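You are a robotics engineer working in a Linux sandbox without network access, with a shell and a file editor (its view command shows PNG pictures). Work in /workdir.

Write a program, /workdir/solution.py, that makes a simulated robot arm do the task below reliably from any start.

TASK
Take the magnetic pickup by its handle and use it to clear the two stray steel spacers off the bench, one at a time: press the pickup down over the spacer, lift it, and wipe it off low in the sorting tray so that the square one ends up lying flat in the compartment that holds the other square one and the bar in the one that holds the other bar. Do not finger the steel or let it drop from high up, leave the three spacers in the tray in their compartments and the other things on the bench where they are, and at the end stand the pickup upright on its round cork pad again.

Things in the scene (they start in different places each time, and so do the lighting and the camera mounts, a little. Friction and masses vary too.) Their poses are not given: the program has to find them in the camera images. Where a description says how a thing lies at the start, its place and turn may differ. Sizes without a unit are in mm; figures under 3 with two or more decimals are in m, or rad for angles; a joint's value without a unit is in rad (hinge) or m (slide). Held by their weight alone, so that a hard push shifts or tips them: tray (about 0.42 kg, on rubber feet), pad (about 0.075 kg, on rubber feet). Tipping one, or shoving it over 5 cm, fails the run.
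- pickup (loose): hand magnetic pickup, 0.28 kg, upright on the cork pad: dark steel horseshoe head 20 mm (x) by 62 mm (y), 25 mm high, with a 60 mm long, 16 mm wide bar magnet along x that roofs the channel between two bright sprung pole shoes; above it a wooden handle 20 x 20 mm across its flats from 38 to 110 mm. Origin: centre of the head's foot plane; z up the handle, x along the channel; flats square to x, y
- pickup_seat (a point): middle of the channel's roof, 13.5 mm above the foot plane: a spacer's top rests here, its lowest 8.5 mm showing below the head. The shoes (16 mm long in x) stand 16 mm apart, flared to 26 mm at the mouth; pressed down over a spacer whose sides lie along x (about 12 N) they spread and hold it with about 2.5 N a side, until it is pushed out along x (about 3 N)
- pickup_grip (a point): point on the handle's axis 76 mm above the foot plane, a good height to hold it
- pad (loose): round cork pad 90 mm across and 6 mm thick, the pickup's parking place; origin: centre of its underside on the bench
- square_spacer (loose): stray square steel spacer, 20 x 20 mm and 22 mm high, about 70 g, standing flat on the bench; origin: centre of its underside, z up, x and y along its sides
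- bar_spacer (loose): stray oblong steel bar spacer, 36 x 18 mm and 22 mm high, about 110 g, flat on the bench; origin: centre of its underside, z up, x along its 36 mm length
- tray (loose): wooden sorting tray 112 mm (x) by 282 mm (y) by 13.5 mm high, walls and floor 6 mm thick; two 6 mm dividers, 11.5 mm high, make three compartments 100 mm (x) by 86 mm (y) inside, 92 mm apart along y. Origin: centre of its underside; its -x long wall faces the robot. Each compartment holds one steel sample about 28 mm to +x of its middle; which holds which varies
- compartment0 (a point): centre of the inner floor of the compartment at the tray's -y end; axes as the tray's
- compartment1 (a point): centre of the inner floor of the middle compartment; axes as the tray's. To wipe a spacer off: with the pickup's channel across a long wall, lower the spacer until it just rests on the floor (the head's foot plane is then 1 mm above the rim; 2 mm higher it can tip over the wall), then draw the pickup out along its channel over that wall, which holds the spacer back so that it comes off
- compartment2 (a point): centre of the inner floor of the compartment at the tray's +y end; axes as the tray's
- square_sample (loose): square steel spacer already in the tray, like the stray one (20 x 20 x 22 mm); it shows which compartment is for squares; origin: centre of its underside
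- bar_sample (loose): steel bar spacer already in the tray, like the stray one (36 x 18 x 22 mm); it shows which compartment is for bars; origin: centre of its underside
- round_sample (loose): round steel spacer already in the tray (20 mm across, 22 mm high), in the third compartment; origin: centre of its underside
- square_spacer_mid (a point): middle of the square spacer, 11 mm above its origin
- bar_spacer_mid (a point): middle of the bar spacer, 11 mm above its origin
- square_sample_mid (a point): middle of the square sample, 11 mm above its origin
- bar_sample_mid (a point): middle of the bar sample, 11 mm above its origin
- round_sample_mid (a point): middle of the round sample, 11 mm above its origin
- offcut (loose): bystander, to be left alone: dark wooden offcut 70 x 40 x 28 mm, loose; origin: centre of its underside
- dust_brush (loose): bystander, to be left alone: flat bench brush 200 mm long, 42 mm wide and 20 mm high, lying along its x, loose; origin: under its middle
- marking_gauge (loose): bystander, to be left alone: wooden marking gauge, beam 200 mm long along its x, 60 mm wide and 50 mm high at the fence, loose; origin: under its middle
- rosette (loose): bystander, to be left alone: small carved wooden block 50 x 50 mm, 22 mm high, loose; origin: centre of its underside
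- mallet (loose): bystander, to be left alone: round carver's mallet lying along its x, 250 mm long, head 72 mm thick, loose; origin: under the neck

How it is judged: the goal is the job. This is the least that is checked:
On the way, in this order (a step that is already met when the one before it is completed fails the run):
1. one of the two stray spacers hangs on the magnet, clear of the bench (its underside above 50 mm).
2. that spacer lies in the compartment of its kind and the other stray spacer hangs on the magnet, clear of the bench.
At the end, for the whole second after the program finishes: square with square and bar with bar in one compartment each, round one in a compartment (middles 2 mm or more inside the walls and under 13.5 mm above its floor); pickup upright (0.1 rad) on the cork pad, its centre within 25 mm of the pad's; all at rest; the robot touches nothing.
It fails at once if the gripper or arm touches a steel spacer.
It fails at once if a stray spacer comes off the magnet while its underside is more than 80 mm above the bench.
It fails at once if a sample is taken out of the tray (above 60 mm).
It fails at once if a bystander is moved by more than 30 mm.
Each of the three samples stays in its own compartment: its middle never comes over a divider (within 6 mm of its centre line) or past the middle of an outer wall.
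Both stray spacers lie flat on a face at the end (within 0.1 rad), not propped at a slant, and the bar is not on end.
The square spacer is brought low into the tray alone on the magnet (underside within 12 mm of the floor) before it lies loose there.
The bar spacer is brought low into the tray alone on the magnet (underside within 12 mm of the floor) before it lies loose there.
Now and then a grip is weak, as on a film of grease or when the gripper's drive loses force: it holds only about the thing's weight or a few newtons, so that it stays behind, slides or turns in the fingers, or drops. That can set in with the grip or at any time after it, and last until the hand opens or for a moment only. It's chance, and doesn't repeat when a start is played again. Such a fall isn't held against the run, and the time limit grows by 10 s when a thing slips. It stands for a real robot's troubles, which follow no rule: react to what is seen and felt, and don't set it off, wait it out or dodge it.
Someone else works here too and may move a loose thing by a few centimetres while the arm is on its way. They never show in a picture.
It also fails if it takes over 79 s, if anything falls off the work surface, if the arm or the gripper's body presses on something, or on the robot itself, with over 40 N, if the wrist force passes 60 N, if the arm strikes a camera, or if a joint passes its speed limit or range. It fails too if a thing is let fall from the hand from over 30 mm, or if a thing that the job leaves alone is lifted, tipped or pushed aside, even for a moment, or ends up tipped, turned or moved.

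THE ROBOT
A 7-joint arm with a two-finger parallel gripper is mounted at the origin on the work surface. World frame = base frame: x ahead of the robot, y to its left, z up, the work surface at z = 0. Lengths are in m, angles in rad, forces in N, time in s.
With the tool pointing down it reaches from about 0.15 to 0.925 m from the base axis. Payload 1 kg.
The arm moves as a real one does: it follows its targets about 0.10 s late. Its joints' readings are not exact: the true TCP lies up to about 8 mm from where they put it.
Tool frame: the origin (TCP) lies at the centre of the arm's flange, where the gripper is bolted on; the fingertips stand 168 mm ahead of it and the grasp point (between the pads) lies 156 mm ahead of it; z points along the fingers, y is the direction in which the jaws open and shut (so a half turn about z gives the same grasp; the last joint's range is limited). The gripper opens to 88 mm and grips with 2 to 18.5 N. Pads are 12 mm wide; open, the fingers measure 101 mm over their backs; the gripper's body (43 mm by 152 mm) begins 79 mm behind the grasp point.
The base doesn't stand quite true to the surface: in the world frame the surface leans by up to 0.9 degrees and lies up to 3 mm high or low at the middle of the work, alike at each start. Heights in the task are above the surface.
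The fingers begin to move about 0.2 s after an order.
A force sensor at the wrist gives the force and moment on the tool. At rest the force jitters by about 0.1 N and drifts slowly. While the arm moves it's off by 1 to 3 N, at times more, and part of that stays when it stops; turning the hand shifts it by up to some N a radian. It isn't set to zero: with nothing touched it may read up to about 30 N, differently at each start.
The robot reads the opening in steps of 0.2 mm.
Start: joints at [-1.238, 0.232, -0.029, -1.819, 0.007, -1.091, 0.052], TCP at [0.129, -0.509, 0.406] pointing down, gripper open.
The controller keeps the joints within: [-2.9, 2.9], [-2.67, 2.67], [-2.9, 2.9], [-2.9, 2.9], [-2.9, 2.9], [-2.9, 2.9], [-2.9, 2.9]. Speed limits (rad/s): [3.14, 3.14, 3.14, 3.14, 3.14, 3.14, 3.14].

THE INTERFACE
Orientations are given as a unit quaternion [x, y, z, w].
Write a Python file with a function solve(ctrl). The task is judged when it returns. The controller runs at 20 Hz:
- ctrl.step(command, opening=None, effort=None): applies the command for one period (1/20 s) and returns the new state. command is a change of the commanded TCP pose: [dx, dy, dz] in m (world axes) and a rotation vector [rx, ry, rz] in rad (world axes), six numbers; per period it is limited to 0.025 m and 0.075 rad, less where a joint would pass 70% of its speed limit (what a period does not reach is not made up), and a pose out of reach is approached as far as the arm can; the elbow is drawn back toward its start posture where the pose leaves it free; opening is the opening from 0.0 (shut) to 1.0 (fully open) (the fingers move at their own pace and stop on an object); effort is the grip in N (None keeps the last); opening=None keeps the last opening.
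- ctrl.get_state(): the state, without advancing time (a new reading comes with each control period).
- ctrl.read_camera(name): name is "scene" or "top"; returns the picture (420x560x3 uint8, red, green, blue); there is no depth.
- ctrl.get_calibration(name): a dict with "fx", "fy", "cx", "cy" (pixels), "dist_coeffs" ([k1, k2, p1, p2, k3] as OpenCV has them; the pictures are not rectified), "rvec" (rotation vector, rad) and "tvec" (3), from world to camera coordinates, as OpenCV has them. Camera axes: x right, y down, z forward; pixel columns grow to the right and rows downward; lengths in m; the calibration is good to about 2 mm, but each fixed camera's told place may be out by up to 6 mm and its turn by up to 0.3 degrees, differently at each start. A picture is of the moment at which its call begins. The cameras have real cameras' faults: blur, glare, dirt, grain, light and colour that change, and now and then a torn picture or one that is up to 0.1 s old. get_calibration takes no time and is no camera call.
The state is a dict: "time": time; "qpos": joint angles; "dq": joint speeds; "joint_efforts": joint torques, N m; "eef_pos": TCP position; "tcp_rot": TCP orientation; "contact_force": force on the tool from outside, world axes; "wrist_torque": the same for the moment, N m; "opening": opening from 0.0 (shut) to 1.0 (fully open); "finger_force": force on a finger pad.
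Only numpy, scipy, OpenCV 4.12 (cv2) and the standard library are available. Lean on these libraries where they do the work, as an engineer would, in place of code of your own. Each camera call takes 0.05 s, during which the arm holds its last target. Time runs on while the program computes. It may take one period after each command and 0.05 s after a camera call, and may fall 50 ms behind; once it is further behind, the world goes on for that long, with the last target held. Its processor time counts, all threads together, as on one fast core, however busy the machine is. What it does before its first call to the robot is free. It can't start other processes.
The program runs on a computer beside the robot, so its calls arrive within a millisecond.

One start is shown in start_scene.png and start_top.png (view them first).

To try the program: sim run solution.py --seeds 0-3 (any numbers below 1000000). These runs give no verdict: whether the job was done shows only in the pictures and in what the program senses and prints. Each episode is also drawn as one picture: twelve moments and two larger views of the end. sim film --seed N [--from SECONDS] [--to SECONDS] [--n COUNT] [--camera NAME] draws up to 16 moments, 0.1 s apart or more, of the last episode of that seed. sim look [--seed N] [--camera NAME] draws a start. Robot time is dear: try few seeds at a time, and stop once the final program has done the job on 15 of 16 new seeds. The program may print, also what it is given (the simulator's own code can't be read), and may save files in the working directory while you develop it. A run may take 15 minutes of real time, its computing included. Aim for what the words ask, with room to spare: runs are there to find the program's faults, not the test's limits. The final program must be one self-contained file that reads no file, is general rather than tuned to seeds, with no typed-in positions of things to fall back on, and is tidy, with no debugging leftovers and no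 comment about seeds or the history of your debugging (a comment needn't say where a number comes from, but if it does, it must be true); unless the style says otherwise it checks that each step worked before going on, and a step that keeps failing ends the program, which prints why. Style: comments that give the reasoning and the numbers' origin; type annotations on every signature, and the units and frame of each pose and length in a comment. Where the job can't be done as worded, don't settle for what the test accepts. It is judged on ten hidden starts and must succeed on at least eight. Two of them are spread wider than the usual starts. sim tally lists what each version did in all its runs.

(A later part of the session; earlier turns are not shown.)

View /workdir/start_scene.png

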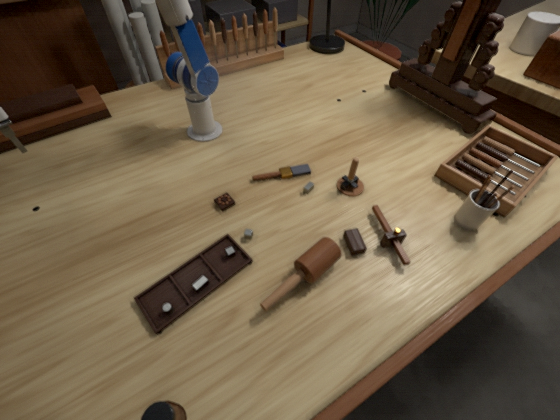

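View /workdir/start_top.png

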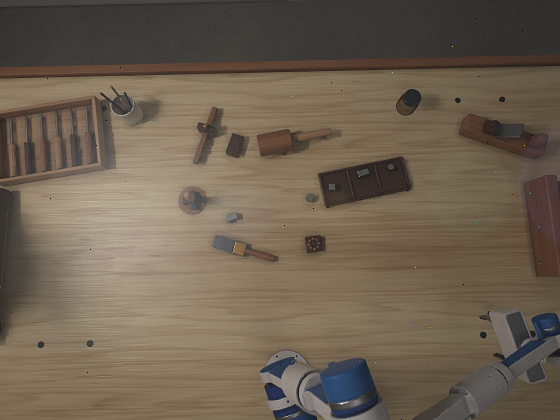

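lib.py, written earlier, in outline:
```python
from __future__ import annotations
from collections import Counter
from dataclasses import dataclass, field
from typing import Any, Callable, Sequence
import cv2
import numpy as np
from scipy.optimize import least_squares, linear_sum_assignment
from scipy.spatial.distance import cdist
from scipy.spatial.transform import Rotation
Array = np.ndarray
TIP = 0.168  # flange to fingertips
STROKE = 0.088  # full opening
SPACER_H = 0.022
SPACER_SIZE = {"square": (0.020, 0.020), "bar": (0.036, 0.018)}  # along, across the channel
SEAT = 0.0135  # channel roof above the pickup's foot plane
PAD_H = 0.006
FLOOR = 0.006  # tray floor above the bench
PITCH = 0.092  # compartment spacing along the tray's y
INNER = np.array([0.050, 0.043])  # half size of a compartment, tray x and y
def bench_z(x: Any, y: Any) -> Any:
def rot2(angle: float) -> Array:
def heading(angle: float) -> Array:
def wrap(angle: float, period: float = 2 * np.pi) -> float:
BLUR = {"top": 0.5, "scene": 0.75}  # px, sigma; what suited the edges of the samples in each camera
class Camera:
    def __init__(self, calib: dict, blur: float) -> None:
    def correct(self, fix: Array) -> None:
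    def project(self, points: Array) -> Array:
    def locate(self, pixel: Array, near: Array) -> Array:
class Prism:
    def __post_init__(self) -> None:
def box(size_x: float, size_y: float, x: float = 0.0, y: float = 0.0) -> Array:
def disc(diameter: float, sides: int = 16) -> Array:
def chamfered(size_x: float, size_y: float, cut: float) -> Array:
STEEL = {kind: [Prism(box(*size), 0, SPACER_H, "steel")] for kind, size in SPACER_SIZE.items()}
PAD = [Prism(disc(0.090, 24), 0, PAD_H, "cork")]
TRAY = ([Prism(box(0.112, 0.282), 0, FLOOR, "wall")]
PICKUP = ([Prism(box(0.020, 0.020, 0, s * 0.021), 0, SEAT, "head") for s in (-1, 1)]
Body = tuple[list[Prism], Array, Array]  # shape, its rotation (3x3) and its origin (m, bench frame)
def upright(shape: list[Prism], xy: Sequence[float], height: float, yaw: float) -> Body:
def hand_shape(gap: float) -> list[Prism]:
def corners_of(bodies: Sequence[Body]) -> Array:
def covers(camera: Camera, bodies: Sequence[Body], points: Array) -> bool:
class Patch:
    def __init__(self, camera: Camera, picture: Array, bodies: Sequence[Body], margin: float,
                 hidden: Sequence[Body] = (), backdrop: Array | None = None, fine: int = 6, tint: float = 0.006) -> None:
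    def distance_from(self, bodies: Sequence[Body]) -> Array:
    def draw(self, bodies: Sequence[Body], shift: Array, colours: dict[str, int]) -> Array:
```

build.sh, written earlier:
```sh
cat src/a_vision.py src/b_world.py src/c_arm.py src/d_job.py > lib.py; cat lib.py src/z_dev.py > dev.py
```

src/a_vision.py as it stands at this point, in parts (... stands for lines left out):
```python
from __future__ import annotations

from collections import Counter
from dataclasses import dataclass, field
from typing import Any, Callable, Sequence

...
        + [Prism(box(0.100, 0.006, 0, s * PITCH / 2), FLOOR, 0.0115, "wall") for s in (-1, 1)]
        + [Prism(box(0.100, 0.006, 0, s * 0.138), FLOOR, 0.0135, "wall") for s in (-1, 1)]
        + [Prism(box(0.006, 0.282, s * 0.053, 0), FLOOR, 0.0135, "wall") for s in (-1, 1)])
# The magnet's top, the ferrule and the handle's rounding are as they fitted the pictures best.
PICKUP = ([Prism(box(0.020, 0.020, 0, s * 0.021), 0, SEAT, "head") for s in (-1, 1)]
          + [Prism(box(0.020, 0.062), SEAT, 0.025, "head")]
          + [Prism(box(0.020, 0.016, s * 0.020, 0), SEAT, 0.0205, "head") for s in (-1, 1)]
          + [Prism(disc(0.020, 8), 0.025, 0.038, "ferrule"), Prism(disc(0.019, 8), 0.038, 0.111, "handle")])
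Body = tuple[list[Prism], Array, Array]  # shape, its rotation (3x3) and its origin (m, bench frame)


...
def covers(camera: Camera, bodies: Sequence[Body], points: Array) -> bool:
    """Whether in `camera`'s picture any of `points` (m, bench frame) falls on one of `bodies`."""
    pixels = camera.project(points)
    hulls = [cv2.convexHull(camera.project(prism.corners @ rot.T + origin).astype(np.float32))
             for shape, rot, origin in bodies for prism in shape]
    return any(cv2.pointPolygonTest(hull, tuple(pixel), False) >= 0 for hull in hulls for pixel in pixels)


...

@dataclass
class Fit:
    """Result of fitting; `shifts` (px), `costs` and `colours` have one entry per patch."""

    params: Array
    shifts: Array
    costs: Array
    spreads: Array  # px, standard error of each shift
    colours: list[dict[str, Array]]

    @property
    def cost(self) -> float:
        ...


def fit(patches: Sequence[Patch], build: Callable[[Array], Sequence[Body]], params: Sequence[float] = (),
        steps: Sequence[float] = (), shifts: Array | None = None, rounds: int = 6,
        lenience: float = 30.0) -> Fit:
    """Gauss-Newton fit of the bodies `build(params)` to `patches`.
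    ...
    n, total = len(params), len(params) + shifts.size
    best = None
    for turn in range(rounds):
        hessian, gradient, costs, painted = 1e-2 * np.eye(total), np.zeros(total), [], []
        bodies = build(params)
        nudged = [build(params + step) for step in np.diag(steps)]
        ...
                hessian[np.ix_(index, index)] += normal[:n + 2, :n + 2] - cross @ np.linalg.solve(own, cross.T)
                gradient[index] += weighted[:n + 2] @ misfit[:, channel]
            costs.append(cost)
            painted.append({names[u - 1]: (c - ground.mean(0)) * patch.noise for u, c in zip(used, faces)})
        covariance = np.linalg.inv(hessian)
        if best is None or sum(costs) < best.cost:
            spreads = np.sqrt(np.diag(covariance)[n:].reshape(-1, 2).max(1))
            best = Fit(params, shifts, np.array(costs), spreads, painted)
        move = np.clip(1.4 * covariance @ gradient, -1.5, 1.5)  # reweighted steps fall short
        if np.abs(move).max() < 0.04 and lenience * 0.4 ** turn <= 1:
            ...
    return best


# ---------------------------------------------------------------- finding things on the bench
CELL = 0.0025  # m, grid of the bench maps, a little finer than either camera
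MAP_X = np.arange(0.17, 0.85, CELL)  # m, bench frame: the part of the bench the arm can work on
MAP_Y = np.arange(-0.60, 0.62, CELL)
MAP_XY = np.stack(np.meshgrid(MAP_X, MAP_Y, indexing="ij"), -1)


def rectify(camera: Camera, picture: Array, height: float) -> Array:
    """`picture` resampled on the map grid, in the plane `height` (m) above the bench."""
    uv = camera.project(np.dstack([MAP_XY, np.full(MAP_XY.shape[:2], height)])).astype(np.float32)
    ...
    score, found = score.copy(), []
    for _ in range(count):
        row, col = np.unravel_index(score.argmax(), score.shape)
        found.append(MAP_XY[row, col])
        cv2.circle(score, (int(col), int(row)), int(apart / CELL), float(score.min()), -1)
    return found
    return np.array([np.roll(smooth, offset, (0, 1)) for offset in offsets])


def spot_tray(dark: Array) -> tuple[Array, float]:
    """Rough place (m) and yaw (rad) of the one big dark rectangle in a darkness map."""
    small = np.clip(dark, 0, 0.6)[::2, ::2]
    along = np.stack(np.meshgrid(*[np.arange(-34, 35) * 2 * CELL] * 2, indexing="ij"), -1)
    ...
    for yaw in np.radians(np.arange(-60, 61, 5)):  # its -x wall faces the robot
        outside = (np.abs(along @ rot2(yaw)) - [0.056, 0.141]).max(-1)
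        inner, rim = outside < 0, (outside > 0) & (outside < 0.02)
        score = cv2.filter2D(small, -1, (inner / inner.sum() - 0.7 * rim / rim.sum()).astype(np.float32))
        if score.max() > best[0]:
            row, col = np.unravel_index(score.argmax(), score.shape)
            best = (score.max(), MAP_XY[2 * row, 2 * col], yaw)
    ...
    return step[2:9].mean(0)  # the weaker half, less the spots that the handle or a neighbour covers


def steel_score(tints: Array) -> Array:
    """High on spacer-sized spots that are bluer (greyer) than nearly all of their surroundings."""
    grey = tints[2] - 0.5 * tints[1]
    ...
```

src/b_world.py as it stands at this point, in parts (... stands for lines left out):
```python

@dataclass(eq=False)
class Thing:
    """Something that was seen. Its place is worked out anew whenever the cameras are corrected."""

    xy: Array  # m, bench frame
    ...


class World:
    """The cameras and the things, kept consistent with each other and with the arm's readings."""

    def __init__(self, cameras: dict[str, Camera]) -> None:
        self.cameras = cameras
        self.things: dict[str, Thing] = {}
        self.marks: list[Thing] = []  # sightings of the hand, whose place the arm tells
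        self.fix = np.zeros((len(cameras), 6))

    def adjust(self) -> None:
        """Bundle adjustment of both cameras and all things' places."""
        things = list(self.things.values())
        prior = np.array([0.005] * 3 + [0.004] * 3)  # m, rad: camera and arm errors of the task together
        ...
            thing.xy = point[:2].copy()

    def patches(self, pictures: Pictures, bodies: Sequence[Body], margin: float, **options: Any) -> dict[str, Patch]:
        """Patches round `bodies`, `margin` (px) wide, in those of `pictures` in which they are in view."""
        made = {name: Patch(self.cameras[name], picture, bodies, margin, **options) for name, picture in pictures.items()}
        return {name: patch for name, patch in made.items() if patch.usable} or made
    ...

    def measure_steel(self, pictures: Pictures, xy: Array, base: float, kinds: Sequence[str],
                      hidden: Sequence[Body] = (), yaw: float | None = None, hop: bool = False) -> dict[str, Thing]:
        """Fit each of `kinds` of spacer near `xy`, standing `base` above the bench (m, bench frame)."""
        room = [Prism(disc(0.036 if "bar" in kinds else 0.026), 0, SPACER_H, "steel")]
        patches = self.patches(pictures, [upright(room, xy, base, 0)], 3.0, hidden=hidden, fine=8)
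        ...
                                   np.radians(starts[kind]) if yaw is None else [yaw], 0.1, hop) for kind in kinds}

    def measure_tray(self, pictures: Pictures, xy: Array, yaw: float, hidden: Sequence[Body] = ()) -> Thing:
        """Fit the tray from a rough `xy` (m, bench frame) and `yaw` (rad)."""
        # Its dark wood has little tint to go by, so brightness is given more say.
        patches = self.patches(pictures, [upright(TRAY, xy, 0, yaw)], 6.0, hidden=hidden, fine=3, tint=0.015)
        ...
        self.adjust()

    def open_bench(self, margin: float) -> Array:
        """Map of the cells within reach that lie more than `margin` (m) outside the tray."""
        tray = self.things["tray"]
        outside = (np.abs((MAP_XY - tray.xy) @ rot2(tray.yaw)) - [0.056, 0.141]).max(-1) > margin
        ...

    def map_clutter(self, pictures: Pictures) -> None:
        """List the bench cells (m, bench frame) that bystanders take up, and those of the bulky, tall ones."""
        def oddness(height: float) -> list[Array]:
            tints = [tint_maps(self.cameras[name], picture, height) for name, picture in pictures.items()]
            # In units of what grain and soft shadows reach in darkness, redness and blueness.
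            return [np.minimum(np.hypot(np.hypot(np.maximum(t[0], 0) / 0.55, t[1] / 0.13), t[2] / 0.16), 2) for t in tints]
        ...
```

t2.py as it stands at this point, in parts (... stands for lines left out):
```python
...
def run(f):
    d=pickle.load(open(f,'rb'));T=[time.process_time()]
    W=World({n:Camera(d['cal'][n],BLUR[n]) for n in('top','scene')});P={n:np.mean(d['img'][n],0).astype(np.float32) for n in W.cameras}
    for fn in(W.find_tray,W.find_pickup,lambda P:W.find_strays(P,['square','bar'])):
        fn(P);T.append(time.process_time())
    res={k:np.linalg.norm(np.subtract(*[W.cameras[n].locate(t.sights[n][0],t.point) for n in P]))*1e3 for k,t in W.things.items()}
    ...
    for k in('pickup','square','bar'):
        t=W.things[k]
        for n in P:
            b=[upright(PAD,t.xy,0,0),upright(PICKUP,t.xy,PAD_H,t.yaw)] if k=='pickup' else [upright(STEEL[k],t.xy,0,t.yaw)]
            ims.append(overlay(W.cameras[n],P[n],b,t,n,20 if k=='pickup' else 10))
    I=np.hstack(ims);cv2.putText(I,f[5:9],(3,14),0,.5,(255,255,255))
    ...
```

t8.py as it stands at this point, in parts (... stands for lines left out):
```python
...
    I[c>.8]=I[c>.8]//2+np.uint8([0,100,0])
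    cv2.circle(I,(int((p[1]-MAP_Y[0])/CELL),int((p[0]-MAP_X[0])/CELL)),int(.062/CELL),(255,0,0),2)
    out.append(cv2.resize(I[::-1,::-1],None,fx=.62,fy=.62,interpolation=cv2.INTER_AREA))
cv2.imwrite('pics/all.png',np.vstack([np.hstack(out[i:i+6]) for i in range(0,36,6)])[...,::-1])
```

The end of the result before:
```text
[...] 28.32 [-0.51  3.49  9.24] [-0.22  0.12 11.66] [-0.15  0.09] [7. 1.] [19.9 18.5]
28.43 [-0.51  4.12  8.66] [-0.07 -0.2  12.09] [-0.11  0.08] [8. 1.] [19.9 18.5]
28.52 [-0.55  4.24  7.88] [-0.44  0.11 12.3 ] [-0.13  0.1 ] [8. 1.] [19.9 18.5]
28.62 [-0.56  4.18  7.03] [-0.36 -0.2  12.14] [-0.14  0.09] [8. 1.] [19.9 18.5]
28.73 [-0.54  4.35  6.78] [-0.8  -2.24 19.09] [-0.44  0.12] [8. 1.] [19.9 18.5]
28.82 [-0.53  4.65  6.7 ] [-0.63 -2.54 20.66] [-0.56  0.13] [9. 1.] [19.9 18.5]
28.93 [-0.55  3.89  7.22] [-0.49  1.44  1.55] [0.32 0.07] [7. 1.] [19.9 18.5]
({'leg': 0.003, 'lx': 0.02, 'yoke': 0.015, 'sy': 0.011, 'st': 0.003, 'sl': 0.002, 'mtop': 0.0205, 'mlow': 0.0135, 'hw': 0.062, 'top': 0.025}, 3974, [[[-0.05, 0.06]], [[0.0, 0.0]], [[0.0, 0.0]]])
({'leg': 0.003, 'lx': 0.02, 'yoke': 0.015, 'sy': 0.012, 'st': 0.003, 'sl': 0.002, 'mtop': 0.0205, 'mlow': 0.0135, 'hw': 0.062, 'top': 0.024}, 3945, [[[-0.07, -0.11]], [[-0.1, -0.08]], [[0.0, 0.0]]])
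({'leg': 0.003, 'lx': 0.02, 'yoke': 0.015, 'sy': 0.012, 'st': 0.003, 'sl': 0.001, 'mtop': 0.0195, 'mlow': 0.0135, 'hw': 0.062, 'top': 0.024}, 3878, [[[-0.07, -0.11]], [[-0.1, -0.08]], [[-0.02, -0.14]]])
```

```bash
cd /workdir; python3 - <<'E'
s=open('src/a_vision.py').read()
a=s.index("# The magnet's top");b=s.index("Body = tuple")
s=s[:a]+'''# Sizes that the task does not give (legs, shoes, yoke, magnet's top, handle's rounding) fitted the pictures best.
HEAD = ([Prism(box(0.020, 0.004, 0, s * 0.029), 0, 0.015, "head") for s in (-1, 1)]
        + [Prism(box(0.016, 0.003, 0, s * 0.0125), 0, 0.015, "shoe") for s in (-1, 1)]
        + [Prism(box(0.020, 0.062), 0.015, 0.0245, "head", SEAT)]
        + [Prism(box(0.020, 0.016, s * 0.020, 0), SEAT, 0.020, "head") for s in (-1, 1)]
        + [Prism(disc(0.020, 8), 0.025, 0.038, "ferrule")])
PICKUP = HEAD + [Prism(disc(0.019, 8), 0.038, 0.111, "handle")]
'''+s[b:]
s=s.replace('''    """Result of fitting; `shifts` (px), `costs` and `colours` have one entry per patch."""''','''    """Result of fitting; all but `params` have one entry per patch."""''')
s=s.replace("    shifts: Array\n","    shifts: Array  # px\n").replace("    colours: list[dict[str, Array]]\n","").replace("costs, painted = 1e-2 * np.eye(total), np.zeros(total), [], []","costs = 1e-2 * np.eye(total), np.zeros(total), []")
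s=s.replace("            painted.append({names[u - 1]: (c - ground.mean(0)) * patch.noise for u, c in zip(used, faces)})\n","").replace("spreads, painted)","spreads)")
s=s.replace('''def steel_score(''','''def cross_score(tints: Array) -> Array:
    """High on a dark grey spot the size of the pickup's head."""
    dull = tints[2] - tints[1] + 0.3 * tints[0]
    return cv2.GaussianBlur(dull, (0, 0), 0.012 / CELL) - np.median(ring_means(dull, 0.04, 0.004), 0)


def steel_score(''')
s=s.replace('''def rectify(''','''def within(xy: Array, radius: float) -> Array:
    """Map of the cells within `radius` of `xy` (m, bench frame)."""
    return np.linalg.norm(MAP_XY - xy, axis=-1) < radius


def rectify(''')
open('src/a_vision.py','w').write(s)
E
cat > src/b_world.py <<'E'


# ---------------------------------------------------------------- what is where
REACH = 0.84  # m from the base axis; things are not looked for farther out
Pictures = dict[str, Array]  # by camera name


@dataclass(eq=False)
class Thing:
    """Something that was seen. Its place is worked out anew whenever the cameras are corrected."""

    xy: Array  # m, bench frame
    height: float  # m above the bench, of the point on its axis that `sights` refer to
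    yaw: float  # rad, world
    sights: dict[str, tuple[Array, float]]  # by camera: the pixel and its sigma (px)
    merit: float  # share of the variation round it in the pictures that its shape explains

    @property
    def point(self) -> Array:
        return np.r_[self.xy, self.height]


class World:
    """The cameras and the things, kept consistent with each other and with the arm's readings.

    Keys of `things`: tray, pad, pickup (while it stands), square and bar (while they are astray),
    "<kind> sample" and "<kind> sorted".
    """

    def __init__(self, cameras: dict[str, Camera]) -> None:
        self.cameras = cameras
        self.things: dict[str, Thing] = {}
        self.marks: list[Thing] = []  # sightings of the hand, whose place the arm tells
        self.fix = np.zeros((len(cameras), 6))
        self.clutter = self.tall = np.zeros((1, 2))  # see map_clutter

    def adjust(self) -> None:
        """Bundle adjustment of both cameras and all things' places."""
        things = list(self.things.values())
        prior = np.array([0.005] * 3 + [0.004] * 3)  # m, rad: the task's camera and arm errors together
        seen = {name: [(k, *thing.sights[name]) for k, thing in enumerate(things + self.marks) if name in thing.sights]
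                for name in self.cameras}
        points = np.array([thing.point for thing in things + self.marks])
        # The arm's error is not a rigid shift, so only the newest mark is held to tightly (px).
        slack = np.r_[np.zeros(len(things)), [1.0] * (len(self.marks) - 1), [0.0] * bool(self.marks)]
        split = self.fix.size

        def residuals(x: Array) -> Array:
            fixes = x[:split].reshape(-1, 6)
            points[:len(things), :2] = x[split:].reshape(-1, 2)
            parts = [(fixes / prior).ravel()]
            for (name, camera), fix in zip(self.cameras.items(), fixes):
                camera.correct(fix)
                if seen[name]:
                    index, pixels, sigmas = map(np.array, zip(*seen[name]))
                    error = (camera.project(points[index]) - pixels) / np.hypot(sigmas, slack[index])[:, None]
                    parts.append(error.ravel())
            return np.concatenate(parts)

        start = np.r_[self.fix.ravel(), points[:len(things), :2].ravel()]
        best = least_squares(residuals, start, loss="soft_l1", f_scale=2.0, x_scale=1e-3, ftol=1e-4, max_nfev=15).x
        residuals(best)
        self.fix = best[:split].reshape(-1, 6)
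        for thing, point in zip(things, points):
            thing.xy = point[:2].copy()

    # ------------------------------------------------------------ measuring a thing whose place is roughly known
    def patches(self, pictures: Pictures, bodies: Sequence[Body], margin: float, **options: Any) -> dict[str, Patch]:
        """Patches round `bodies`, `margin` (px) wide, in those of `pictures` in which they are in view."""
        made = {name: Patch(self.cameras[name], picture, bodies, margin, **options)
                for name, picture in pictures.items()}
        return {name: patch for name, patch in made.items() if patch.usable} or made

    def sighted(self, patches: dict[str, Patch], result: Fit, xy: Array, height: float, yaw: float) -> Thing:
        """The thing that `result` found by shifting a drawing at `xy`, `height` (m, bench frame), `yaw` (rad)."""
        point, sights, places = np.r_[xy, height], {}, []
        for name, shift, spread in zip(patches, result.shifts, result.spreads):
            camera = self.cameras[name]
            sights[name] = camera.project(point) + shift, float(np.hypot(0.12, 1.5 * spread))
            places.append(camera.locate(sights[name][0], point)[:2])
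        place = np.average(places, 0, [sigma ** -2 for _, sigma in sights.values()])
        merit = 1 - result.cost / sum(patch.blank_cost() for patch in patches.values())
        return Thing(place, height, yaw, sights, merit)

    def measure_steel(self, pictures: Pictures, xy: Array, base: float, kinds: Sequence[str],
                      hidden: Sequence[Body] = (), yaw: float | None = None, hop: bool = False) -> dict[str, Thing]:
        """Fit each of `kinds` of spacer near `xy`, standing `base` above the bench (m, bench frame)."""
        room = [Prism(disc(0.036 if "bar" in kinds else 0.026), 0, SPACER_H, "steel")]
        patches = self.patches(pictures, [upright(room, xy, base, 0)], 3.0, hidden=hidden, fine=8)
        found = {}
        for kind in kinds:
            yaws = np.radians({"square": [0, 30, 60], "bar": [0, 45, 90, 135], "round": [0]}[kind])
            result = best_fit(list(patches.values()), lambda p: [upright(STEEL[kind], xy, base, p[0])],
                              [[a] for a in (yaws if yaw is None else [yaw])], [0.1], hop)
            found[kind] = self.sighted(patches, result, xy, base + 0.018, result.params[0])
        return found

    def measure_tray(self, pictures: Pictures, xy: Array, yaw: float, hidden: Sequence[Body] = ()) -> Thing:
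        """Fit the tray from a rough `xy` (m, bench frame) and `yaw` (rad)."""
        # Its dark wood has little tint to go by, so brightness is given more say.
        patches = self.patches(pictures, [upright(TRAY, xy, 0, yaw)], 6.0, hidden=hidden, fine=3, tint=0.015)
        result = fit(list(patches.values()), lambda p: [upright(TRAY, xy, 0, p[0])], [yaw], [0.015], rounds=8)
        return self.sighted(patches, result, xy, 0.010, result.params[0])

    def measure_pad(self, pictures: Pictures, xy: Array, hidden: Sequence[Body] = ()) -> Thing:
        """Fit the empty pad near `xy` (m, bench frame)."""
        bodies = [upright(PAD, xy, 0, 0)]
        patches = self.patches(pictures, bodies, 6.0, hidden=hidden, fine=3)
        return self.sighted(patches, fit(list(patches.values()), lambda _: bodies, rounds=9), xy, PAD_H, 0)

    def measure_pickup(self, pictures: Pictures, xy: Array, base: float, yaws: Sequence[float],
                       pad_xy: Array | None, hidden: Sequence[Body] = ()) -> tuple[Thing, Thing | None]:
        """Fit the upright pickup near `xy`, its foot `base` above the bench, from the best of `yaws` (rad);
        and with it the pad, if it stands on that, near `pad_xy` (m, bench frame)."""
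        on_pad = pad_xy is not None

        def build(p: Array) -> list[Body]:
            return [upright(PICKUP, xy, base, p[0])] + ([upright(PAD, p[1:], 0, 0)] if on_pad else [])

        starts = [np.r_[yaw, pad_xy] if on_pad else np.r_[yaw] for yaw in yaws]
        room = [Prism(disc(0.064), 0, 0.025, "head")]
        patches = self.patches(pictures, build(starts[0]) + [upright(room, xy, base, 0)], 4.0, hidden=hidden, fine=4)
        result = best_fit(list(patches.values()), build, starts, [0.06, 0.0015, 0.0015][:len(starts[0])])
        pad = self.sighted(patches, result, result.params[1:], PAD_H, 0) if on_pad else None
        return self.sighted(patches, result, xy, base + 0.019, result.params[0]), pad

    # ------------------------------------------------------------ searching
    def tints(self, pictures: Pictures, height: float) -> list[Array]:
        """`tint_maps` of each of `pictures`, for things `height` (m) above the bench."""
        return [tint_maps(self.cameras[name], picture, height) for name, picture in pictures.items()]

    def outside_tray(self, xy: Array) -> Any:
        """How far (m, negative inside) `xy` (..., 2; bench frame) is outside the tray."""
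        tray = self.things["tray"]
        return (np.abs((xy - tray.xy) @ rot2(tray.yaw)) - [0.056, 0.141]).max(-1)

    def open_bench(self, margin: float) -> Array:
        """Map of the cells within reach that lie more than `margin` (m) outside the tray."""
        return (self.outside_tray(MAP_XY) > margin) & within(np.zeros(2), REACH)

    def in_tray(self) -> list[tuple[str, Thing]]:
        """The spacers known to be in the tray, each with its kind."""
        return [(name.split()[0], thing) for name, thing in self.things.items() if name.endswith(("sample", "sorted"))]

    def tray_contents(self) -> list[Body]:
        return [upright(STEEL[kind], thing.xy, FLOOR, thing.yaw) for kind, thing in self.in_tray()]

    def find_tray(self, pictures: Pictures) -> None:
        """Find the tray and the spacers in it; if it was seen before, within 9 cm of there."""
        old = self.things.get("tray")
        dark = np.mean([tints[0] for tints in self.tints(pictures, FLOOR)], 0)
        tray = self.measure_tray(pictures, *spot_tray(dark, within(old.xy, 0.09) if old else within(np.zeros(2), REACH)))
        self.things["tray"] = tray
        for name in [name for name in self.things if name.endswith("sorted")]:  # they went along with it
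            kind, thing, turn = name.split()[0], self.things[name], tray.yaw - old.yaw
            xy = tray.xy + rot2(turn) @ (thing.xy - old.xy)
            self.things[name] = self.measure_steel(pictures, xy, FLOOR, [kind], yaw=thing.yaw + turn)[kind]
        self.adjust()
        self.find_samples(pictures)
        self.things["tray"] = self.measure_tray(pictures, tray.xy, tray.yaw, self.tray_contents())
        self.adjust()

    def find_samples(self, pictures: Pictures) -> None:
        """Find the three samples' bright tops in the tray and tell which is which."""
        inside, score = self.outside_tray(MAP_XY) < -0.012, 0
        for name, thing in self.things.items():
            if name.endswith("sorted"):
                inside &= ~within(thing.xy, 0.022)
        for name, picture in pictures.items():
            shade = np.log(rectify(self.cameras[name], picture, FLOOR + SPACER_H)[..., 1:].mean(2) + 8)
            spots = cv2.GaussianBlur(shade, (0, 0), 0.004 / CELL) - np.median(ring_means(shade, 0.024, 0.003), 0)
            score = score + spots / spots[inside].max()
        kinds = list(STEEL)
        fits = [self.measure_steel(pictures, xy, FLOOR, kinds) for xy, _ in peaks(score * inside, 3, 0.026)]
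        merits = np.array([[found[kind].merit for kind in kinds] for found in fits])
        for k, column in zip(*linear_sum_assignment(merits, maximize=True)):
            self.things[kinds[column] + " sample"] = fits[k][kinds[column]]
        self.adjust()

    def find_pickup_on_pad(self, pictures: Pictures) -> None:
        """Find the pickup and the pad under it; if the pad was seen before, within 9 cm of there."""
        old, tints = self.things.get("pad"), self.tints(pictures, PAD_H)
        cross = sum(cross_score(t) for t in self.tints(pictures, PAD_H + 0.018))
        # The mallet's head is as red as the cork, but has no dark grey cross in its middle.
        score = sum(pad_score(t) for t in tints) + np.clip(cv2.dilate(cross, np.ones((7, 7))), -0.4, 0.4)
        score = cv2.GaussianBlur(score, (0, 0), 1.5) * (within(old.xy, 0.09) if old else self.open_bench(0.04))
        pad_xy = peaks(score, 1, 0)[0][0]
        trials = [self.measure_pickup(pictures, xy, PAD_H, np.radians([0, 45]), pad_xy)
                  for xy in (pad_xy, peaks(cross * within(pad_xy, 0.045), 1, 0)[0][0])]
        pickup, pad = max(trials, key=lambda pair: pair[0].merit)
        self.orient_pickup(pictures, pickup.xy, PAD_H, pad.xy)

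    def orient_pickup(self, pictures: Pictures, xy: Array, base: float, pad_xy: Array | None) -> None:
        """Settle the place and the channel's direction of the pickup; arguments as for `measure_pickup`."""
        cross, pad = self.measure_pickup(pictures, xy, base, np.radians([0, 30, 60]), pad_xy)
        # The arms of the cross differ only by 4 mm of width and the gap under the magnet.
        pairs = [self.measure_pickup(pictures, cross.xy, base, [cross.yaw + turn], pad and pad.xy)
                 for turn in (0, np.pi / 2)]
        self.things["pickup"], pad = max(pairs, key=lambda pair: pair[0].merit)
        self.dbg_pair = abs(pairs[0][0].merit - pairs[1][0].merit)
        if pad:
            self.things["pad"] = pad
        self.adjust()

    def find_strays(self, pictures: Pictures, kinds: Sequence[str], region: Array) -> dict[str, Thing]:
        """Those of the spacers of `kinds` that stand on the bench in `region` (a map)."""
        score = np.mean([cv2.dilate(steel_score(t), np.ones((2, 2))) for t in self.tints(pictures, 0.018)], 0)
        region = region & self.open_bench(0.004)
        if "pickup" in self.things:
            region &= ~within(self.things["pickup"].xy, 0.048)
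        for other in SPACER_SIZE.keys() & self.things.keys() - set(kinds):
            region &= ~within(self.things[other].xy, 0.022)
        # In trial pictures spacers scored 0.15 to 0.45, and the bare bench under 0.08.
        spots = [(xy, value) for xy, value in peaks(score * region, 2 * len(kinds), 0.033) if value > 0.09]
        fits = [self.measure_steel(pictures, xy, 0, kinds) for xy, _ in spots]
        merits = np.array([[found[kind].merit + min(value, 0.25) for kind in kinds]
                           for found, (_, value) in zip(fits, spots)]).reshape(-1, len(kinds))
        return {kinds[c]: self.measure_steel(pictures, fits[k][kinds[c]].xy, 0, [kinds[c]], hop=True)[kinds[c]]
                for k, c in zip(*linear_sum_assignment(merits, maximize=True))}

    def map_clutter(self, pictures: Pictures) -> None:
        """List the places (m, bench frame) that bystanders take up, and those of the bulky, tall ones."""
        def oddness(height: float) -> Array:
            # In units of what grain and soft shadows reach in darkness, redness and blueness.
            each = [np.minimum(np.sqrt((np.maximum(t[0], 0) / 0.55) ** 2 + (t[1] / 0.13) ** 2 + (t[2] / 0.16) ** 2), 2)
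                    for t in self.tints(pictures, height)]
            return cv2.GaussianBlur(np.sqrt(np.prod(each, 0)), (0, 0), 1)  # both cameras must agree

        unknown = (self.outside_tray(MAP_XY) > 0.006) & ~within(self.things["pad"].xy, 0.052)
        for kind, size in SPACER_SIZE.items():
            stray = self.things[kind]
            unknown &= (np.abs((MAP_XY - stray.xy) @ rot2(stray.yaw)) - np.array(size) / 2).max(-1) > 0.012
        base = np.zeros((3, 2))  # the robot's own foot keeps the lists from being empty
        self.clutter = np.vstack([MAP_XY[(oddness(0.015) > 0.9) & unknown], base])
        wide = cv2.getStructuringElement(cv2.MORPH_ELLIPSE, (23, 23))  # 57 mm: the mallet's head holds it
        bulky = cv2.morphologyEx(((oddness(0.04) > 0.6) & unknown).astype(np.uint8), cv2.MORPH_OPEN, wide)
        self.tall = np.vstack([MAP_XY[bulky > 0][::3], base])
E
python3 - <<'E'
s=open('src/a_vision.py').read()
s=s.replace('''

# ---------------------------------------------------------------- finding things''','''

def best_fit(patches: Sequence[Patch], build: Callable[[Array], Sequence[Body]], starts: Sequence[Sequence[float]],
             steps: Sequence[float], hop: bool = False) -> Fit:
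    """`fit` from the most promising of `starts`.

    With `hop` it is also restarted 1.5 px to each side, since a face can lock on to a shadow.
    """
    best = min((fit(patches, build, start, steps, rounds=4) for start in starts), key=lambda trial: trial.cost)
    shifts = best.shifts
    if hop:
        hops = [best] + [fit(patches, lambda _: build(best.params), shifts=best.shifts + 1.5 * heading(angle),
                             rounds=4, lenience=4) for angle in np.arange(4) * np.pi / 2]
        shifts = [min(hops, key=lambda trial: trial.costs[k]).shifts[k] for k in range(len(patches))]
    return fit(patches, build, best.params, steps, shifts, rounds=5, lenience=1)


# ---------------------------------------------------------------- finding things''')
s=s.replace('''-> list[Array]:
    """Places (m, bench frame) of the `count` highest peaks of a map, at least `apart` (m) from each other."""''','''-> list[tuple[Array, float]]:
    """Places (m, bench frame) and values of a map's `count` highest peaks, at least `apart` (m) from each other."""''').replace("found.append(MAP_XY[row, col])","found.append((MAP_XY[row, col], float(score[row, col])))")
s=s.replace("def spot_tray(dark: Array)","def spot_tray(dark: Array, region: Array)").replace("rectangle in a darkness map.","rectangle in `region` of a darkness map.").replace(".astype(np.float32))\n        if score.max()",".astype(np.float32))\n        score *= region[::2, ::2]\n        if score.max()")
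s=s.replace("from dataclasses import dataclass, field","from dataclasses import dataclass")
open('src/a_vision.py','w').write(s)
s=open('t2.py').read()
a=s.index("    for fn in(");b=s.index("        fn(P)")
s=s[:a]+"    for fn in(W.find_tray,W.find_pickup_on_pad,lambda P:(W.things.update(W.find_strays(P,['square','bar'],True)),W.adjust()),W.map_clutter):\n"+s[b:]
a=s.index("    m=W.dbg_s");b=s.index("    ims=[]")
s=s[:a]+'''    txt=f"{f[5:9]} t{T[-1]-T[0]:.1f} pair{W.dbg_pair:.3f} yaw{np.degrees(wrap(W.things['pickup'].yaw,np.pi)):.0f} off{((W.things['pad'].xy-W.things['pickup'].xy)*1e3).round()} m "+' '.join(f'{W.things[k].merit:.2f}' for k in sorted(res))+" res "+' '.join(f'{res[k]:.1f}' for k in sorted(res))
'''+s[b:]
s=s.replace("upright(PAD,t.xy,0,0)","upright(PAD,W.things['pad'].xy,0,0)")
open('t2.py','w').write(s)
E
sh build.sh; python3 t2.py; cat > t8.py <<'E'
import pickle,glob
from lib import *
D=pickle.load(open('exp/W.pkl','rb'));out=[]
for W,P in D[:42]:
    I=rectify(W.cameras['top'],P['top'],.015).astype(np.uint8)
    for pts,c in((W.clutter,(0,200,0)),(W.tall,(255,0,0))):
        ij=np.round((pts[:-3]-MAP_XY[0,0])/CELL).astype(int);I[ij[:,0],ij[:,1]]=c
    out.append(cv2.resize(I[::-1,::-1],None,fx=.62,fy=.62,interpolation=cv2.INTER_AREA))
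cv2.imwrite('pics/all.png',np.vstack([np.hstack(out[i:i+6]) for i in range(0,42,6)])[...,::-1])
E
python3 t8.py
```

View /workdir/pics/all.png

```text
['bar', 'bar sample', 'pad', 'pickup', 'round sample', 'square', 'square sample', 'tray']
c0_8 t3.1 pair0.027 yaw2 off[-3.  3.] m 0.75 0.84 0.82 0.82 0.70 0.76 0.81 0.84 res 0.9 0.2 0.1 0.2 0.3 0.3 1.0 1.0
c1_8 t2.9 pair0.043 yaw3 off[0. 5.] m 0.75 0.88 0.81 0.81 0.80 0.79 0.90 0.85 res 1.7 0.2 0.5 0.5 0.4 0.7 0.8 0.4
c2_8 t3.2 pair0.039 yaw-27 off[ 3. -2.] m 0.66 0.86 0.78 0.78 0.68 0.72 0.75 0.86 res 1.4 0.8 0.7 0.6 0.4 1.0 0.6 0.8
c3_8 t3.0 pair0.058 yaw-39 off[-1. -7.] m 0.85 0.87 0.78 0.78 0.74 0.76 0.83 0.83 res 0.6 1.5 0.1 0.0 0.4 0.4 0.7 0.4
l100 t3.1 pair0.055 yaw-15 off[-2.  3.] m 0.72 0.71 0.66 0.66 0.52 0.79 0.61 0.68 res 0.4 1.3 0.7 0.5 0.7 0.9 1.1 0.4
l101 t3.0 pair0.059 yaw15 off[-4.  3.] m 0.71 0.85 0.80 0.80 0.75 0.76 0.80 0.89 res 0.9 0.5 0.1 0.1 0.6 1.5 0.6 0.5
l102 t3.2 pair0.049 yaw-12 off[-4.  2.] m 0.83 0.79 0.83 0.83 0.77 0.76 0.84 0.88 res 1.4 1.5 0.6 0.5 1.2 1.9 0.1 2.0
l103 t3.2 pair0.023 yaw23 off[1. 0.] m 0.78 0.81 0.73 0.73 0.81 0.56 0.56 0.80 res 1.4 1.2 1.3 1.3 1.3 3.3 0.7 1.8
l104 t3.3 pair0.037 yaw4 off[-0. -2.] m 0.76 0.86 0.77 0.77 0.75 0.69 0.86 0.82 res 0.7 1.1 0.8 0.4 0.4 3.1 1.7 1.1
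l105 t3.1 pair0.039 yaw19 off[-1.  1.] m 0.77 0.85 0.81 0.81 0.68 0.78 0.63 0.77 res 1.1 0.6 0.5 0.5 0.5 0.8 0.5 0.8
l106 t3.0 pair0.032 yaw-35 off[2. 5.] m 0.72 0.88 0.80 0.80 0.77 0.78 0.82 0.86 res 0.2 0.4 0.4 0.5 0.2 1.3 0.5 0.2
l107 t3.1 pair0.040 yaw-22 off[ 6. -4.] m 0.77 0.82 0.79 0.79 0.82 0.79 0.79 0.80 res 1.3 0.4 0.6 0.4 0.7 0.4 1.0 1.2
l108 t2.6 pair0.043 yaw56 off[-4. -1.] m 0.84 0.87 0.75 0.75 0.81 0.76 0.85 0.90 res 0.5 0.4 0.0 0.1 0.5 0.3 0.2 1.0
l109 t3.0 pair0.047 yaw3 off[-1. -6.] m 0.73 0.88 0.81 0.81 0.75 0.74 0.85 0.78 res 1.5 0.6 0.6 0.6 0.4 1.4 0.2 1.2
l110 t3.0 pair0.045 yaw-17 off[5. 1.] m 0.69 0.86 0.84 0.84 0.77 0.76 0.84 0.82 res 2.4 1.2 0.2 0.1 0.9 2.3 0.1 0.9
l111 t3.0 pair0.037 yaw18 off[2. 4.] m 0.67 0.84 0.80 0.80 0.76 0.72 0.82 0.81 res 1.4 0.9 0.3 0.3 0.4 0.8 0.3 1.0
l112 t2.8 pair0.027 yaw-67 off[-0. -3.] m 0.76 0.82 0.77 0.77 0.70 0.63 0.60 0.82 res 1.5 0.6 0.5 0.5 0.3 1.5 1.0 0.5
l113 t2.4 pair0.043 yaw11 off[ 7. -4.] m 0.84 0.88 0.82 0.82 0.74 0.72 0.80 0.73 res 0.9 1.0 0.4 0.3 0.2 0.4 0.9 2.3
l114 t2.9 pair0.042 yaw1 off[-5. -0.] m 0.82 0.85 0.74 0.74 0.78 0.73 0.82 0.83 res 0.3 0.5 0.5 0.3 0.2 0.9 0.3 0.5
l115 t2.7 pair0.026 yaw-27 off[ 3. -0.] m 0.74 0.81 0.73 0.73 0.71 0.71 0.80 0.75 res 0.6 1.1 0.1 0.2 0.7 0.3 0.9 1.2
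l116 t3.0 pair0.053 yaw-25 off[ 2. -0.] m 0.77 0.84 0.75 0.75 0.77 0.78 0.82 0.86 res 0.7 1.3 0.4 0.3 0.6 0.2 0.6 0.2
l117 t3.3 pair0.009 yaw13 off[-1.  0.] m 0.58 0.49 0.37 0.37 0.51 0.44 0.45 0.52 res 1.6 0.6 0.2 0.2 3.5 9.1 8.1 0.2
l118 t3.2 pair0.038 yaw25 off[ 1. -3.] m 0.67 0.87 0.81 0.81 0.76 0.65 0.73 0.88 res 1.2 0.4 0.2 0.2 1.1 0.6 0.3 0.4
l119 t3.2 pair0.012 yaw68 off[12. 12.] m 0.74 0.87 0.28 0.28 0.81 0.82 0.84 0.82 res 3.3 0.6 1.1 1.3 0.3 1.1 0.9 0.3
l120 t2.7 pair0.055 yaw-1 off[-4. -0.] m 0.58 0.82 0.62 0.62 0.63 0.69 0.78 0.70 res 3.3 1.6 0.8 0.6 1.2 0.8 0.5 0.9
l121 t2.9 pair0.040 yaw15 off[4. 4.] m 0.75 0.82 0.79 0.79 0.65 0.67 0.79 0.80 res 0.9 1.0 0.5 0.5 0.3 1.1 1.1 0.3
l122 t3.1 pair0.060 yaw11 off[-4. -7.] m 0.82 0.85 0.73 0.73 0.69 0.79 0.86 0.82 res 0.7 0.3 0.1 0.3 0.2 1.5 0.6 0.3
l123 t2.9 pair0.082 yaw87 off[0. 2.] m 0.79 0.82 0.70 0.70 0.69 0.74 0.71 0.75 res 1.4 0.4 0.6 0.7 0.7 2.0 0.5 0.6
l124 t3.0 pair0.059 yaw-27 off[-0.  1.] m 0.66 0.91 0.82 0.82 0.79 0.72 0.86 0.81 res 1.5 1.1 0.3 0.3 1.4 0.7 0.5 0.9
l125 t2.9 pair0.047 yaw20 off[3. 5.] m 0.80 0.90 0.78 0.78 0.80 0.82 0.61 0.88 res 0.9 0.5 0.2 0.3 0.2 0.6 0.8 0.1
l126 t3.1 pair0.048 yaw-31 off[-1.  4.] m 0.76 0.75 0.81 0.81 0.72 0.74 0.62 0.88 res 1.2 1.2 0.3 0.3 0.4 1.9 0.5 1.2
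l127 t2.9 pair0.056 yaw-25 off[2. 5.] m 0.80 0.87 0.77 0.77 0.75 0.79 0.86 0.87 res 0.3 0.2 0.2 0.2 0.8 0.2 0.4 0.7
l128 t2.9 pair0.035 yaw-13 off[-0.  1.] m 0.62 0.73 0.74 0.74 0.58 0.60 0.62 0.74 res 1.7 0.6 0.7 0.6 0.3 2.1 0.5 0.5
l129 t2.9 pair0.041 yaw37 off[-4.  1.] m 0.78 0.80 0.80 0.80 0.64 0.73 0.78 0.81 res 1.8 1.7 0.8 0.6 0.6 0.8 1.0 1.4
l130 t2.9 pair0.054 yaw21 off[-4.  6.] m 0.73 0.85 0.77 0.77 0.74 0.77 0.86 0.84 res 0.2 0.5 0.1 0.2 0.6 0.8 0.8 0.3
l131 t3.1 pair0.038 yaw16 off[ 0. -5.] m 0.70 0.88 0.79 0.79 0.78 0.77 0.80 0.68 res 0.7 0.3 0.4 0.3 0.2 1.2 1.3 1.8
l132 t3.0 pair0.041 yaw38 off[-6.  3.] m 0.78 0.88 0.75 0.75 0.80 0.76 0.84 0.87 res 0.8 0.6 0.2 0.3 0.1 0.8 0.6 0.4
l133 t2.8 pair0.036 yaw-85 off[3. 1.] m 0.82 0.83 0.76 0.76 0.71 0.72 0.84 0.81 res 1.0 1.3 0.9 0.8 0.2 1.5 1.2 0.4
l134 t2.8 pair0.044 yaw-7 off[2. 3.] m 0.55 0.71 0.53 0.53 0.58 0.54 0.59 0.65 res 1.5 1.9 0.4 0.3 1.3 1.1 0.2 1.3
l135 t3.0 pair0.064 yaw-26 off[-4. -2.] m 0.84 0.84 0.76 0.76 0.75 0.77 0.82 0.78 res 0.8 0.9 0.3 0.3 0.1 0.7 1.0 0.8
l136 t2.9 pair0.053 yaw-27 off[ 4. -5.] m 0.77 0.85 0.81 0.81 0.79 0.77 0.89 0.82 res 0.5 1.0 0.8 0.6 0.2 0.8 1.4 0.2
l137 t3.2 pair0.034 yaw25 off[ 6. -1.] m 0.78 0.64 0.83 0.83 0.78 0.79 0.87 0.85 res 1.0 0.3 0.3 0.3 0.2 1.1 0.1 0.4
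l138 t2.7 pair0.027 yaw-18 off[ 4. -2.] m 0.77 0.81 0.73 0.73 0.66 0.67 0.63 0.75 res 0.7 0.5 0.1 0.1 0.9 0.7 0.1 0.9
l139 t3.2 pair0.039 yaw-29 off[-4. -4.] m 0.70 0.76 0.75 0.75 0.60 0.68 0.65 0.76 res 2.9 0.9 1.2 1.1 1.7 1.8 0.8 1.2
[1.03587196 1.15661193 0.66547985 0.12477823]
```

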